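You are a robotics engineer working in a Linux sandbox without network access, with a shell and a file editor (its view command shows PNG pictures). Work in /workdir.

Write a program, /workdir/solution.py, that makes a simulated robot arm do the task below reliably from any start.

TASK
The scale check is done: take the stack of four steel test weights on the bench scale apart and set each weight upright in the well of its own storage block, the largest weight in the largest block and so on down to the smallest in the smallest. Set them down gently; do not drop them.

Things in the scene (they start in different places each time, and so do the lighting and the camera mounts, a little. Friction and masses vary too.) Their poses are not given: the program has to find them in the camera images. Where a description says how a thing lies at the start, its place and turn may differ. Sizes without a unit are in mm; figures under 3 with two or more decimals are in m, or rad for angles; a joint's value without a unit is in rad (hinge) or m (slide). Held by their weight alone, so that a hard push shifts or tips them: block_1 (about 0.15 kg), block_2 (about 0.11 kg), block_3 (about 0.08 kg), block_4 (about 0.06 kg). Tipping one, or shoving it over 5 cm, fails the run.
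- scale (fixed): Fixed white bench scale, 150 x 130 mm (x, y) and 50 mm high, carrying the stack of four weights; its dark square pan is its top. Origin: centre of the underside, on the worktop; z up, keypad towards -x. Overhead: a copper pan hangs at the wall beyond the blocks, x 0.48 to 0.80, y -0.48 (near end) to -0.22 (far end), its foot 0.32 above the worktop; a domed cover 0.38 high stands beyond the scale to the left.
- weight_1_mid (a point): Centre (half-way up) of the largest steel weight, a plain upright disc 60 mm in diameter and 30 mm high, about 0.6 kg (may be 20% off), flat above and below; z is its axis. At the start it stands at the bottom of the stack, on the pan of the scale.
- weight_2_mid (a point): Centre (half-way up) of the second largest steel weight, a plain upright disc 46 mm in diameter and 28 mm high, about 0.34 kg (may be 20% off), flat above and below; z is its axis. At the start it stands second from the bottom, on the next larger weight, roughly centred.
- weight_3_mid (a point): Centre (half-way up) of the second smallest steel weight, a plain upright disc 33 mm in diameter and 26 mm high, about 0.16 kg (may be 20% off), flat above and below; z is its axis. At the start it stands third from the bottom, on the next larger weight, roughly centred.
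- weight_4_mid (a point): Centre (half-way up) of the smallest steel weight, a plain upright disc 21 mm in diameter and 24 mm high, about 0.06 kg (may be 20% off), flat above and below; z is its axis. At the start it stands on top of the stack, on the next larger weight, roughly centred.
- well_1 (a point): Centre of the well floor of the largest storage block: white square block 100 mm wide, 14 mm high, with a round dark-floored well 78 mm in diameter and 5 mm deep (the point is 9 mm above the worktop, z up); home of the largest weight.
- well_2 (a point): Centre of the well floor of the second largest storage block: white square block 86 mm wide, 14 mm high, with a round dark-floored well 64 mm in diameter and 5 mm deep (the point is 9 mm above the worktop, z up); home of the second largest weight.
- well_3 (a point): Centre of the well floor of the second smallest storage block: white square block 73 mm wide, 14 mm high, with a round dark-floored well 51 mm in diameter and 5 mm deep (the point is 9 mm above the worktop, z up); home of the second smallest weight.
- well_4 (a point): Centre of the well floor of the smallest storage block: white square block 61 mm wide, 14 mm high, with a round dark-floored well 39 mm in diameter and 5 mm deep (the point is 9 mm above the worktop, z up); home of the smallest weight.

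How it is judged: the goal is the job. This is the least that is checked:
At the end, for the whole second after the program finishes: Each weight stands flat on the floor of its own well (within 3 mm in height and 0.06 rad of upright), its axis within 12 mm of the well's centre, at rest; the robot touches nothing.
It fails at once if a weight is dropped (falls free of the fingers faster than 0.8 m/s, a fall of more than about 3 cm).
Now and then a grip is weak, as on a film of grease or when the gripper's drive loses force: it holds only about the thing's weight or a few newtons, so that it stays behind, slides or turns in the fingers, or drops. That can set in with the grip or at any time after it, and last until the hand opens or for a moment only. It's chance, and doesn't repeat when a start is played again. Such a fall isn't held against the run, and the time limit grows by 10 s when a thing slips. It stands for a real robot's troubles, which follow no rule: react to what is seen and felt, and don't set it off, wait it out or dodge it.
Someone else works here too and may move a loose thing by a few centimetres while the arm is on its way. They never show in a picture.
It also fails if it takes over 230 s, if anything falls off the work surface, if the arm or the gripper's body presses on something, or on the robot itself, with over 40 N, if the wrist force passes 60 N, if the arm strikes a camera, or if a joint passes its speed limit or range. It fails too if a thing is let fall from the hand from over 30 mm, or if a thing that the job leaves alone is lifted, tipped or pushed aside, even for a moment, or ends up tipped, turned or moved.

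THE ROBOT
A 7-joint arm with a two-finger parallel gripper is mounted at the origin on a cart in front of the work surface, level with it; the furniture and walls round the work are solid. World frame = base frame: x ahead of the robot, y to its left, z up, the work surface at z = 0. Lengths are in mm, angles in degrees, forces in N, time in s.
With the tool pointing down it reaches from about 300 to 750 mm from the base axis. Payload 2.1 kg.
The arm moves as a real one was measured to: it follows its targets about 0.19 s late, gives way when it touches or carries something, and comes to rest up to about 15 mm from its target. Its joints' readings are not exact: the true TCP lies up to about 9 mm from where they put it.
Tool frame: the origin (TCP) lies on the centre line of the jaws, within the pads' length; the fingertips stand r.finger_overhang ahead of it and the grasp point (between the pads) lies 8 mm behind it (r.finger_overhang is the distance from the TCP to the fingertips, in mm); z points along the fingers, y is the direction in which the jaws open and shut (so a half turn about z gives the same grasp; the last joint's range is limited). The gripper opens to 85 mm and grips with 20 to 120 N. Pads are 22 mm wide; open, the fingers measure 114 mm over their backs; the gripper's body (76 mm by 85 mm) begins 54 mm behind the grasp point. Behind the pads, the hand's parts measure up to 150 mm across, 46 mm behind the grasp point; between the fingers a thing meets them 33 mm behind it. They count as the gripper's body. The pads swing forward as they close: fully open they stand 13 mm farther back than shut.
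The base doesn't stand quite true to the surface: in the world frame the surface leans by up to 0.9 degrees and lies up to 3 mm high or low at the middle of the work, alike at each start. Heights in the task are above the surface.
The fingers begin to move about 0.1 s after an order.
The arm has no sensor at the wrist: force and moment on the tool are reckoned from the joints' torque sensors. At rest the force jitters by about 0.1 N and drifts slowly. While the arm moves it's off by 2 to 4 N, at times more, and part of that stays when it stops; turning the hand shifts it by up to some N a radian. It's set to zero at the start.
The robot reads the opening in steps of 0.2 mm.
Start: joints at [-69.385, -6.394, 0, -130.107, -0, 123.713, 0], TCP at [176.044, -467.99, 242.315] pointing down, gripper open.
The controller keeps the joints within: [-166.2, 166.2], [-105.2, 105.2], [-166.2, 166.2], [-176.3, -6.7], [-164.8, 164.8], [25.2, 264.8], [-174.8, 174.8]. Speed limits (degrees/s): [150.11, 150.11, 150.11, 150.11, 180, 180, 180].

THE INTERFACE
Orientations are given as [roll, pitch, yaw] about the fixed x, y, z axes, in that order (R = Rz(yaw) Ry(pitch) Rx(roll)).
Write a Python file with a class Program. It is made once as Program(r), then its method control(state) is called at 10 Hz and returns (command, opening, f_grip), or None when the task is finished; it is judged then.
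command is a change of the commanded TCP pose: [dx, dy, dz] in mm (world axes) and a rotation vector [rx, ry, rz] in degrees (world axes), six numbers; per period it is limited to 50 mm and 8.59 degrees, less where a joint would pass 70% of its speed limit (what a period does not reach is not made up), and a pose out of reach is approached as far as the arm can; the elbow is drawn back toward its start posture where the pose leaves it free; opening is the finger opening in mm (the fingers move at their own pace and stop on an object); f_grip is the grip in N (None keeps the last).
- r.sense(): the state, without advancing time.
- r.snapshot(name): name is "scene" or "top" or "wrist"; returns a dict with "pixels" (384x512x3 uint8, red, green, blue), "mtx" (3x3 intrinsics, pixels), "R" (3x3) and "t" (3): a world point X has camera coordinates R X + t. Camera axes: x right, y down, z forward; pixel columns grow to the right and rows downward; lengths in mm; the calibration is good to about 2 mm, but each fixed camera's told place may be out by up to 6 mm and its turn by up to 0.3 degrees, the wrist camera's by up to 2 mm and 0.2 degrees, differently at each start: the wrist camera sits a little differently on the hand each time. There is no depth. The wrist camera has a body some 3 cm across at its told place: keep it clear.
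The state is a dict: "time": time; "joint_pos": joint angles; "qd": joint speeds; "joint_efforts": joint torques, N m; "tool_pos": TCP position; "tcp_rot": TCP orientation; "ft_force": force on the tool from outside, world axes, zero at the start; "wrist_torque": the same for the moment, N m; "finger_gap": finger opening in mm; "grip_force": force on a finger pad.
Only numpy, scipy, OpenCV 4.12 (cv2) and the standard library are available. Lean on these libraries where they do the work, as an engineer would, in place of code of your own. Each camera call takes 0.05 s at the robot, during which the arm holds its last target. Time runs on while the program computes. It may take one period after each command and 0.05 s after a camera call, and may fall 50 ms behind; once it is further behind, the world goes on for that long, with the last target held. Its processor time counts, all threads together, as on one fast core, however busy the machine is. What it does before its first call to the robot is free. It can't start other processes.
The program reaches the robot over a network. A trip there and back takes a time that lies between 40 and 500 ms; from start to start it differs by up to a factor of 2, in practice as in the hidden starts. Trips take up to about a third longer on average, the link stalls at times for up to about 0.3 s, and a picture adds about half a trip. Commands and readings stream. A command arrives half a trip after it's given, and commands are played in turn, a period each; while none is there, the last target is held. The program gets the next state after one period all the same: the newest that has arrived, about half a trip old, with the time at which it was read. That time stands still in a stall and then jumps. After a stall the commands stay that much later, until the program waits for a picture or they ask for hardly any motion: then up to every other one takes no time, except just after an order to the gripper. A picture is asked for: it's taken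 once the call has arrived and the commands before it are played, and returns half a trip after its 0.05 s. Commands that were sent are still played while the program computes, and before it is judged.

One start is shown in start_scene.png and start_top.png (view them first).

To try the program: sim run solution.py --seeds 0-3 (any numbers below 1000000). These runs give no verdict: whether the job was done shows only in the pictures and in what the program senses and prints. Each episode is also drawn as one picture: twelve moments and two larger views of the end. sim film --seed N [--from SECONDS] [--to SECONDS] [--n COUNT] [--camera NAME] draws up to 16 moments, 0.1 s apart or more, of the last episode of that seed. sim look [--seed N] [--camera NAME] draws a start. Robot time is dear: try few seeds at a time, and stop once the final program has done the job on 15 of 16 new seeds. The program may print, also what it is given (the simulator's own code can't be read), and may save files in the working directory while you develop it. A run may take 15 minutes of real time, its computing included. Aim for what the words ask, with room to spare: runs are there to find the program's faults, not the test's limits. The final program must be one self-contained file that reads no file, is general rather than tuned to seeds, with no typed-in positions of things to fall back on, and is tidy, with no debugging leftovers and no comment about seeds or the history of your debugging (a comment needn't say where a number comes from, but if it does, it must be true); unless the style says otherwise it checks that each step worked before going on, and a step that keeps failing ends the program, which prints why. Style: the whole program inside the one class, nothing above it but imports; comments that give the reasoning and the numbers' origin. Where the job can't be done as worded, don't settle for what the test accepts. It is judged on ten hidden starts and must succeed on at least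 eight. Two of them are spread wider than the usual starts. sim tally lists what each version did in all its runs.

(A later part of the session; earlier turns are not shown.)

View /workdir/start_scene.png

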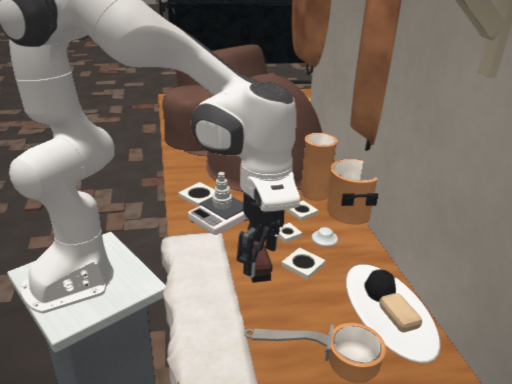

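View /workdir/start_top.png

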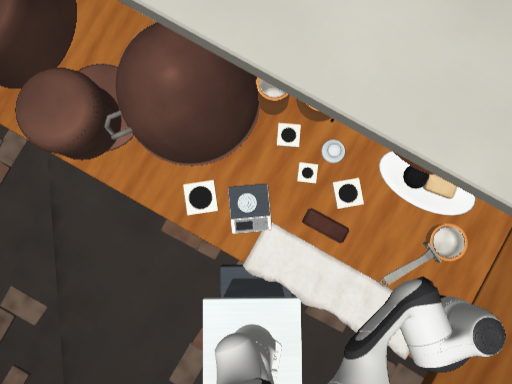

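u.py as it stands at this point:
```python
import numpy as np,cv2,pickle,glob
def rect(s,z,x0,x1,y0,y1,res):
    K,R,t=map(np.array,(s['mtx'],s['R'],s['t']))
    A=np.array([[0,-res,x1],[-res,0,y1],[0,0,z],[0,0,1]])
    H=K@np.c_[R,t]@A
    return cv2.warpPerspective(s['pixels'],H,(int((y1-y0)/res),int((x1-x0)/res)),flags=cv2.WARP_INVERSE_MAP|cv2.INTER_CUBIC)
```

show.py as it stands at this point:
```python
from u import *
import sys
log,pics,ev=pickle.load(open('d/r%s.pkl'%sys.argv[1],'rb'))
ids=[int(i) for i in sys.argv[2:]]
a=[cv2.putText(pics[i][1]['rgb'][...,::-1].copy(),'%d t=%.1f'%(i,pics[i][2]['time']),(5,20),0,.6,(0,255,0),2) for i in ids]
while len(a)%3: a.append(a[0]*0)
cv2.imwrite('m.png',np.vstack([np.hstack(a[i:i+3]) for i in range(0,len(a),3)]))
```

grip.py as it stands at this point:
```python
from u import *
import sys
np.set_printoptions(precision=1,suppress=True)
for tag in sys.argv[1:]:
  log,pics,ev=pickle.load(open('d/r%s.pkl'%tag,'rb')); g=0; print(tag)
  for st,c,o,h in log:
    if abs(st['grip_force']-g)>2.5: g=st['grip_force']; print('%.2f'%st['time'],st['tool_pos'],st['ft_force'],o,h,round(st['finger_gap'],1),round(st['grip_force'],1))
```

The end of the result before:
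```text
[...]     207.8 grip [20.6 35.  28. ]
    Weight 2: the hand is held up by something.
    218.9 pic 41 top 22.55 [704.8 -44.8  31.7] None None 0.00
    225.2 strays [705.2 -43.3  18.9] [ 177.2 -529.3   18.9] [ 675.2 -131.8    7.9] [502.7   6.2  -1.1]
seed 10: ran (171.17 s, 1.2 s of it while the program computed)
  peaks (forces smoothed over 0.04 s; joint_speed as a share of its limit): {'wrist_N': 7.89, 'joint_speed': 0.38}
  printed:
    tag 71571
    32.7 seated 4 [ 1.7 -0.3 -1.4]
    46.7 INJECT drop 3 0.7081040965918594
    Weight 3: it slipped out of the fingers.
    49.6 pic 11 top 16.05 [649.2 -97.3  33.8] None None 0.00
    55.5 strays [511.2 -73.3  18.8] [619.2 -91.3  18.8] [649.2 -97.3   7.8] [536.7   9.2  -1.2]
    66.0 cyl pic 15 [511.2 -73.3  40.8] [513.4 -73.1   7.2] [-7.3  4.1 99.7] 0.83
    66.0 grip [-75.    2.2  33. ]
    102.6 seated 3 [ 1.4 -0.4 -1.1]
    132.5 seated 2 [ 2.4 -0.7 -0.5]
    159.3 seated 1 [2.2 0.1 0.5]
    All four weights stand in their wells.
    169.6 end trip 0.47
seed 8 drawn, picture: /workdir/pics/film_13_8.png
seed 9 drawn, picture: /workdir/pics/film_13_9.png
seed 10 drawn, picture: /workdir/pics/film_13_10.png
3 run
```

```bash
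cd /workdir; cat > ev.py <<'E'
from u import *
import sys
np.set_printoptions(precision=1,suppress=True,linewidth=200)
log,pics,ev=pickle.load(open('d/r%s.pkl'%sys.argv[1],'rb')); a,b=map(float,sys.argv[2:4])
for e in ev:
    if a<float(e.split()[0])<b: print(e)
if len(sys.argv)>4:
  for st,c,o,h in log[::int(sys.argv[4])]:
    if a<st['time']<b: print('%.2f'%st['time'],c,st['tool_pos'],st['tcp_rot'],st['ft_force'],round(o),h,round(st['finger_gap'],1),round(st['grip_force']))
E
cat > show.py <<'E'
from u import *
import sys
a=[]
for w in sys.argv[1:]:
    t,ids=w.split(':'); log,pics,ev=pickle.load(open('d/r%s.pkl'%t,'rb'))
    for i in map(int,ids.split(',')): a.append(cv2.putText(pics[i][1]['rgb'][...,::-1].copy(),'%s %d t=%.1f'%(t,i,pics[i][2]['time']),(5,20),0,.6,(0,255,0),2))
while len(a)%3: a.append(a[0]*0)
cv2.imwrite('m.png',np.vstack([np.hstack(a[i:i+3]) for i in range(0,len(a),3)]))
E
python3 show.py 2639:25,26 32929:20,21,36 50898:18,20 71571:15,16; python3 ev.py 2639 95 121; python3 grip.py 2639 32929; python3 ev.py 32929 160 196; python3 ev.py 50898 93 101 3; python3 ev.py 50898 20 32
```

View /workdir/m.png

```text
98.1 pic 24 well 37.5 [ 489.5 -216.7    3.3] [ 489.6 -215.5    3.7] [  3.   -1.8 -38.4] 0.56
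98.1 pic 24 top 29.55 [ 486.6 -213.8   50.7] [ 487.  -214.1   50.6] [ 0.4 -0.4  8.5] 0.83
103.9 set down 1 [ 490.9 -216.2   18.9]
105.4 pic 25 top 29.55 [ 490.9 -216.2   33.9] [ 491.  -216.8   33.7] [ -5.7   0.5 -28.5] 0.88
105.4 pic 25 well 37.5 [ 489.6 -215.5    3.7] None None 0.42
111.2 pic 26 top 29.55 [ 491.  -216.8   33.7] [ 490.7 -215.9   34. ] [-1.1  0.9 15. ] 0.87
118.3 set down 1 [ 490.6 -215.8   13.1]
119.9 pic 27 top 29.55 [ 490.6 -215.8   28.1] [ 492.8 -218.9   33.8] [ -4.9  -1.  -21.2] 0.84
119.9 pic 27 well 37.5 [ 489.6 -215.5    3.7] [ 489.5 -215.6    3.7] [ -8.1   2.4 -51.3] 0.59
119.9 seated 1 [ 3.2 -3.4  0.1]
2639
12.18 [450.3 -10.7 155.1] [-2.  -0.1  2. ] 0.0 None 19.5 16.8
12.27 [450.7 -10.8 155.4] [-1.1 -0.5 -1.3] 0.0 None 17.2 68.4
24.23 [ 589.3 -121.5   28.2] [-1.   0.5 -0.8] 41.0 None 18.2 43.0
24.34 [ 589.3 -121.4   28.2] [-1.1  0.8 -0.7] 41.0 None 20.9 0.5
36.01 [450.5  -8.9 126. ] [-2.3 -3.2  1.9] 0.0 None 32.7 6.7
36.13 [451.2  -8.9 126.6] [-1.4 -0.8 -2. ] 0.0 None 30.2 69.2
49.17 [ 351.9 -338.9   22.9] [-0.6  0.7 -2.3] 53.0 None 32.9 2.3
61.52 [450.5  -8.5  97.7] [-4.4 -0.3  9.6] 0.0 None 44.1 35.9
61.57 [451.2  -8.6  98.3] [-0.2  0.2 -3.3] 0.0 None 43.1 71.2
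75.09 [471.  196.5  30.3] [-1.3 -1.4 -3.2] 66.0 None 45.5 3.8
75.19 [470.9 196.5  30.1] [-1.2 -1.1 -1. ] 66.0 None 48.4 0.0
88.03 [452.6  -7.5  64.9] [-2.8  1.2  1.3] 0.0 None 58.4 26.2
88.12 [453.2  -7.5  65.3] [-3.3  1.4  1.5] 0.0 None 57.1 77.0
92.20 [462.9 -76.7  89.9] [-1.2  1.6 -5.8] 0.0 0 57.1 73.2
92.28 [466.7 -94.2  90.4] [-1.8  1.6 -7.8] 0.0 0 56.7 81.7
102.42 [ 490.7 -215.7   24.4] [-1.4  0.8 -1. ] 80.0 None 60.0 1.5
112.22 [ 492.3 -216.    19. ] [-5.1 -0.5 10. ] 0.0 None 59.0 14.2
112.33 [ 493.2 -216.5   20. ] [-0.1 -0.2 -5. ] 0.0 None 57.1 75.9
112.62 [ 493.2 -216.5   19.6] [-1.2  0.6 -0.6] 0.0 None 58.8 16.0
116.53 [ 495.7 -217.6   14.8] [-2.2  1.2  3. ] 80.0 None 59.2 11.1
116.67 [ 496.  -217.7   15. ] [-10.7   4.9  37. ] 80.0 None 58.0 49.6
116.78 [ 496.2 -218.    15.4] [ 0.6  0.2 -2. ] 80.0 None 58.8 14.9
116.89 [ 495.9 -217.8   14.7] [-1.   0.7 -1.8] 80.0 None 62.5 0.0
32929
15.11 [512.5  46.5 154.6] [3.  0.1 7.3] 0.0 None 17.6 63.6
15.24 [512.7  46.4 154.7] [4.4 0.5 1.7] 0.0 None 17.2 68.5
27.72 [470.  222.8  32.6] [ 3.8  0.6 -0.3] 41.0 None 18.2 45.4
27.82 [470.  222.8  32.6] [ 4.   0.7 -0.6] 41.0 None 20.7 0.6
40.68 [512.   49.2 127.7] [2.9 0.4 1.8] 0.0 None 31.7 28.5
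40.78 [512.3  49.2 127.9] [3.7 0.9 1.3] 0.0 None 30.2 69.6
40.88 [512.3  49.3 127.9] [4.  0.7 0.3] 0.0 None 30.2 66.4
41.01 [512.2  49.3 127.9] [ 4.2  0.4 -0.3] 0.0 None 31.3 36.7
53.16 [ 441.6 -194.2   24.3] [4.9 1.2 3.9] 41.0 None 31.3 39.3
53.57 [ 442.3 -194.4   24.5] [ 5.9  0.9 -2.2] 53.0 None 30.2 69.3
53.67 [ 442.3 -194.3   24.4] [ 5.2  1.  -1.9] 53.0 None 32.9 1.4
66.48 [510.2  46.4  98.2] [ 5.6  0.8 -1. ] 0.0 None 44.5 21.8
66.58 [511.   46.4  98.7] [ 4.7  0.8 -2. ] 0.0 None 43.1 71.2
71.98 [ 401.8 -233.4   92.7] [ 4.6  1.8 -2.1] 0.0 1 45.5 2.5
95.91 [ 400.8 -260.2   11.4] [ 0.8  6.1 17.6] 0.0 None 43.5 61.5
96.06 [ 401.2 -260.4   11.6] [4.8 3.6 2.1] 0.0 None 43.3 71.7
96.85 [ 401.1 -260.4   11.5] [5.6 2.9 0.3] 0.0 1 44.5 24.5
102.15 [ 402.5 -261.1    3.4] [4.9 3.8 4.2] 66.0 None 44.7 21.1
102.34 [ 402.5 -261.2    3.4] [-5.8 10.7 48.7] 66.0 None 43.9 71.2
102.49 [ 402.3 -261.     3.1] [ 5.   3.7 11.8] 66.0 None 46.0 6.6
102.63 [ 402.1 -261.     2.7] [5.5 2.1 0.9] 66.0 None 49.5 0.0
123.39 [ 404.5 -263.5   11.7] [4.1 2.9 1.4] 0.0 None 44.5 23.7
123.47 [ 405.  -263.8   12. ] [5.  3.  1.4] 0.0 None 43.1 72.0
137.14 [ 361.2 -328.3   19.4] [ 4.8 -0.2  0.2] 66.0 None 46.0 0.1
150.79 [514.5  46.1  66.1] [ 1.9 -0.2  1.4] 0.0 None 57.1 76.4
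166.50 [ 672.7 -138.5   21.9] [ 3.2  0.6 -3.1] 80.0 None 59.6 5.9
166.60 [ 672.8 -138.2   20.1] [4.6 0.4 0.8] 80.0 None 62.5 0.0
177.81 [ 672.7 -138.6   20.1] [2.2 2.1 0. ] 0.0 None 58.6 23.6
177.90 [ 673.5 -138.8   20.8] [ 5.9  1.  -4.1] 0.0 None 57.1 75.8
192.03 [ 671.3 -138.4   19.3] [ 3.7  0.3 -1.1] 80.0 None 60.7 0.1
161.6 pic 35 well 37.5 [ 668.9 -139.7    3.8] [ 668.7 -139.1    4.1] [ -4.1  -1.4 -35.4] 0.59
161.6 pic 35 top 29.55 [ 670.2 -139.1   52.1] [ 670.9 -138.8   52.5] [-1.9 -1.2 13. ] 0.86
168.0 set down 1 [ 670.2 -139.5   20.3]
169.6 pic 36 top 29.55 [ 670.2 -139.5   35.3] [ 671.3 -140.    34.1] [ -7.8   1.3 -24. ] 0.81
169.6 pic 36 well 37.5 [ 668.7 -139.1    4.1] None None 0.42
176.6 pic 37 top 29.55 [ 671.3 -140.    34.1] [ 671.  -139.3   34.5] [-1.1 -0.2 14.8] 0.90
180.9 pic 38 top 29.55 [ 674.2 -139.8   45.8] [ 674.9 -140.5   46.5] [-1.8 -1.1 14.5] 0.86
182.6 pic 39 well 37.5 [ 668.7 -139.1    4.1] [ 669.  -139.6    3.8] [-11.4  -1.7 -57. ] 0.66
182.6 pic 39 top 29.55 [ 678.7 -139.    75.3] [ 678.7 -139.    75.4] [-1.8 -1.1 14.6] 0.89
187.0 pic 40 well 37.5 [ 669.  -139.6    3.8] [ 668.7 -139.     3.8] [ -1.8  -0.9 -30.3] 0.57
187.0 pic 40 top 29.55 [ 668.7 -139.3   48.7] [ 669.3 -139.3   47.8] [-1.2 -1.2 13.7] 0.82
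193.5 set down 1 [ 669.2 -139.4   19.3]
195.2 pic 41 top 29.55 [ 669.2 -139.4   34.3] [ 670.4 -140.3   34. ] [ -8.2  -0.1 -23.1] 0.83
195.2 pic 41 well 37.5 [ 668.7 -139.     3.8] [ 668.7 -139.4    3.5] [ -9.9   0.8 -53.6] 0.58
195.2 seated 1 [ 1.7 -0.9  0.5]
195.2 end trip 0.48
93.13 [705.1 -44.7  83.1] [702.2 -43.2  81.2] [179.9  -0.5  19.6] [-2.9  2.2 -0.8] 48 None 48.0 0
93.40 [705.3 -44.9  80.2] [702.8 -43.3  81.8] [179.9  -0.5  19.7] [-2.9  2.3 -0.9] 48 None 48.0 0
93.72 [706.1 -45.4  68.4] [702.8 -43.3  81.8] [179.9  -0.5  19.7] [-2.8  2.2 -0.7] 48 None 48.0 0
94.03 [707.  -45.9  55.3] [702.7 -43.6  81.8] [179.9  -0.5  19.8] [-2.4  2.2 -0.9] 48 None 48.0 0
94.31 [707.4 -46.2  49.1] [701.9 -44.7  79.7] [179.9  -0.4  19.8] [-2.6  1.6  0.2] 48 None 48.0 0
94.58 [707.4 -46.2  49.1] [699.2 -45.6  70.1] [-179.8    0.3   19.8] [-1.3  2.1 -0.4] 48 None 48.0 0
94.89 [707.4 -46.2  49.1] [698.2 -46.4  56.3] [-179.7    0.9   19.9] [-1.9  2.3 -1.3] 48 None 48.0 0
95.23 [707.4 -46.2  49.1] [698.3 -48.4  49.4] [-179.8    1.    19.9] [-2.   1.2 -0.7] 48 None 48.0 0
95.53 [714.1 -42.5  44.9] [698.4 -48.5  49.5] [-179.9    1.1   20. ] [-2.2  0.9 -0.5] 48 None 48.0 0
95.83 [714.1 -42.5  44.9] [698.5 -48.5  49.5] [-179.9    1.1   20. ] [-2.   0.8 -0.5] 48 None 48.0 0
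96.10 [714.1 -42.5  44.9] [698.9 -48.6  49.4] [-179.9    1.1   20.1] [-4.2 -0.1  0.5] 48 None 48.0 0
96.43 [714.1 -42.5  44.9] [702.7 -52.1  46.7] [179.8   1.   20.2] [-5.3 -1.5  0.2] 48 None 48.0 0
96.67 [714.7 -38.5  44.4] [703.8 -53.   46.1] [179.7   1.   20.2] [-5.6 -1.3  0.1] 48 None 48.0 0
96.98 [715.3 -34.5  43.9] [703.9 -53.   46.1] [179.6   1.   20.2] [-5.7 -1.2  0.3] 48 None 48.0 0
97.31 [715.3 -34.5  43.9] [703.9 -53.1  46.2] [179.6   1.   20.2] [-5.7 -1.   0.6] 48 None 48.0 0
97.55 [715.3 -34.5  43.9] [704.  -52.9  46.2] [179.5   1.   20.3] [-6.5 -3.4  1.8] 48 None 48.0 0
97.93 [715.8 -30.5  43.3] [704.2 -53.1  46.4] [179.3   1.1  20.4] [-5.9 -4.5  1.3] 48 None 48.0 0
98.21 [716.2 -26.5  42.6] [704.2 -53.1  46.4] [179.3   1.1  20.4] [-5.8 -4.5  1.5] 48 None 48.0 0
98.53 [716.2 -26.5  42.6] [704.2 -53.1  46.4] [179.3   1.1  20.4] [-5.7 -4.4  1.7] 48 None 48.0 0
98.78 [716.2 -26.5  42.6] [704.3 -52.9  46.5] [179.2   1.1  20.4] [-7.1 -7.7  3.1] 48 None 48.0 0
99.09 [715.3 -28.5  45.9] [704.4 -53.   46.6] [179.    1.2  20.5] [-6.8 -7.4  2.8] 48 None 48.0 0
99.35 [707.5 -46.2  75.2] [704.4 -53.1  46.6] [179.    1.2  20.5] [-7.  -7.5  3. ] 48 None 48.0 0
99.70 [704.4 -53.   87.6] [704.5 -53.1  46.7] [179.    1.2  20.5] [-7.3 -7.4  3.3] 48 None 48.0 0
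99.99 [704.8 -48.   90.9] [704.7 -53.5  47. ] [179.    1.2  20.5] [-5.4 -3.5 -1.3] 48 None 48.0 0
100.32 [705.1 -44.7  87.1] [711.3 -53.3  69.5] [178.9  -0.3  20.1] [-2.5  2.5 -1.7] 48 None 48.0 0
100.62 [705.1 -44.7  66.5] [712.4 -54.1  84.7] [179.4  -0.9  16.2] [-2.   1.9 -1.7] 48 None 48.0 0
100.92 [705.1 -44.7  66.5] [707.7 -54.6  84.2] [179.6  -0.1   4.7] [-6.6 -0.9  1.7] 48 None 48.0 0
20.7 pic 5 well 18.0 [ 319.7 -364.3    7.9] [ 315.5 -363.7    2.2] [-12.4  -3.  -79.2] 1.00
20.7 pic 5 top 10.05 [ 326.2 -360.5   86.4] [ 327.3 -360.    85.2] [-0.7  0.7  3.8] 0.74
24.1 pic 6 well 18.0 [ 315.5 -363.7    2.2] [ 316.1 -362.7    2.3] [  0.1  -0.8 -40.3] 0.64
24.1 pic 6 top 10.05 [ 315.3 -361.1   46.4] [ 315.  -361.6   46.7] [-1.   0.4  4. ] 0.69
29.5 set down 4 [ 315.6 -361.9   15.2]
31.1 pic 7 top 10.05 [ 315.6 -361.9   27.2] [ 318.4 -363.7   22.4] [ -0.7  -0.6 -36.9] 0.77
31.1 pic 7 well 18.0 [ 316.1 -362.7    2.3] [ 316.  -362.8    2.5] [ -3.2   0.2 -56.8] 0.78
31.1 seated 4 [ 2.5 -0.9 -4.1]
```

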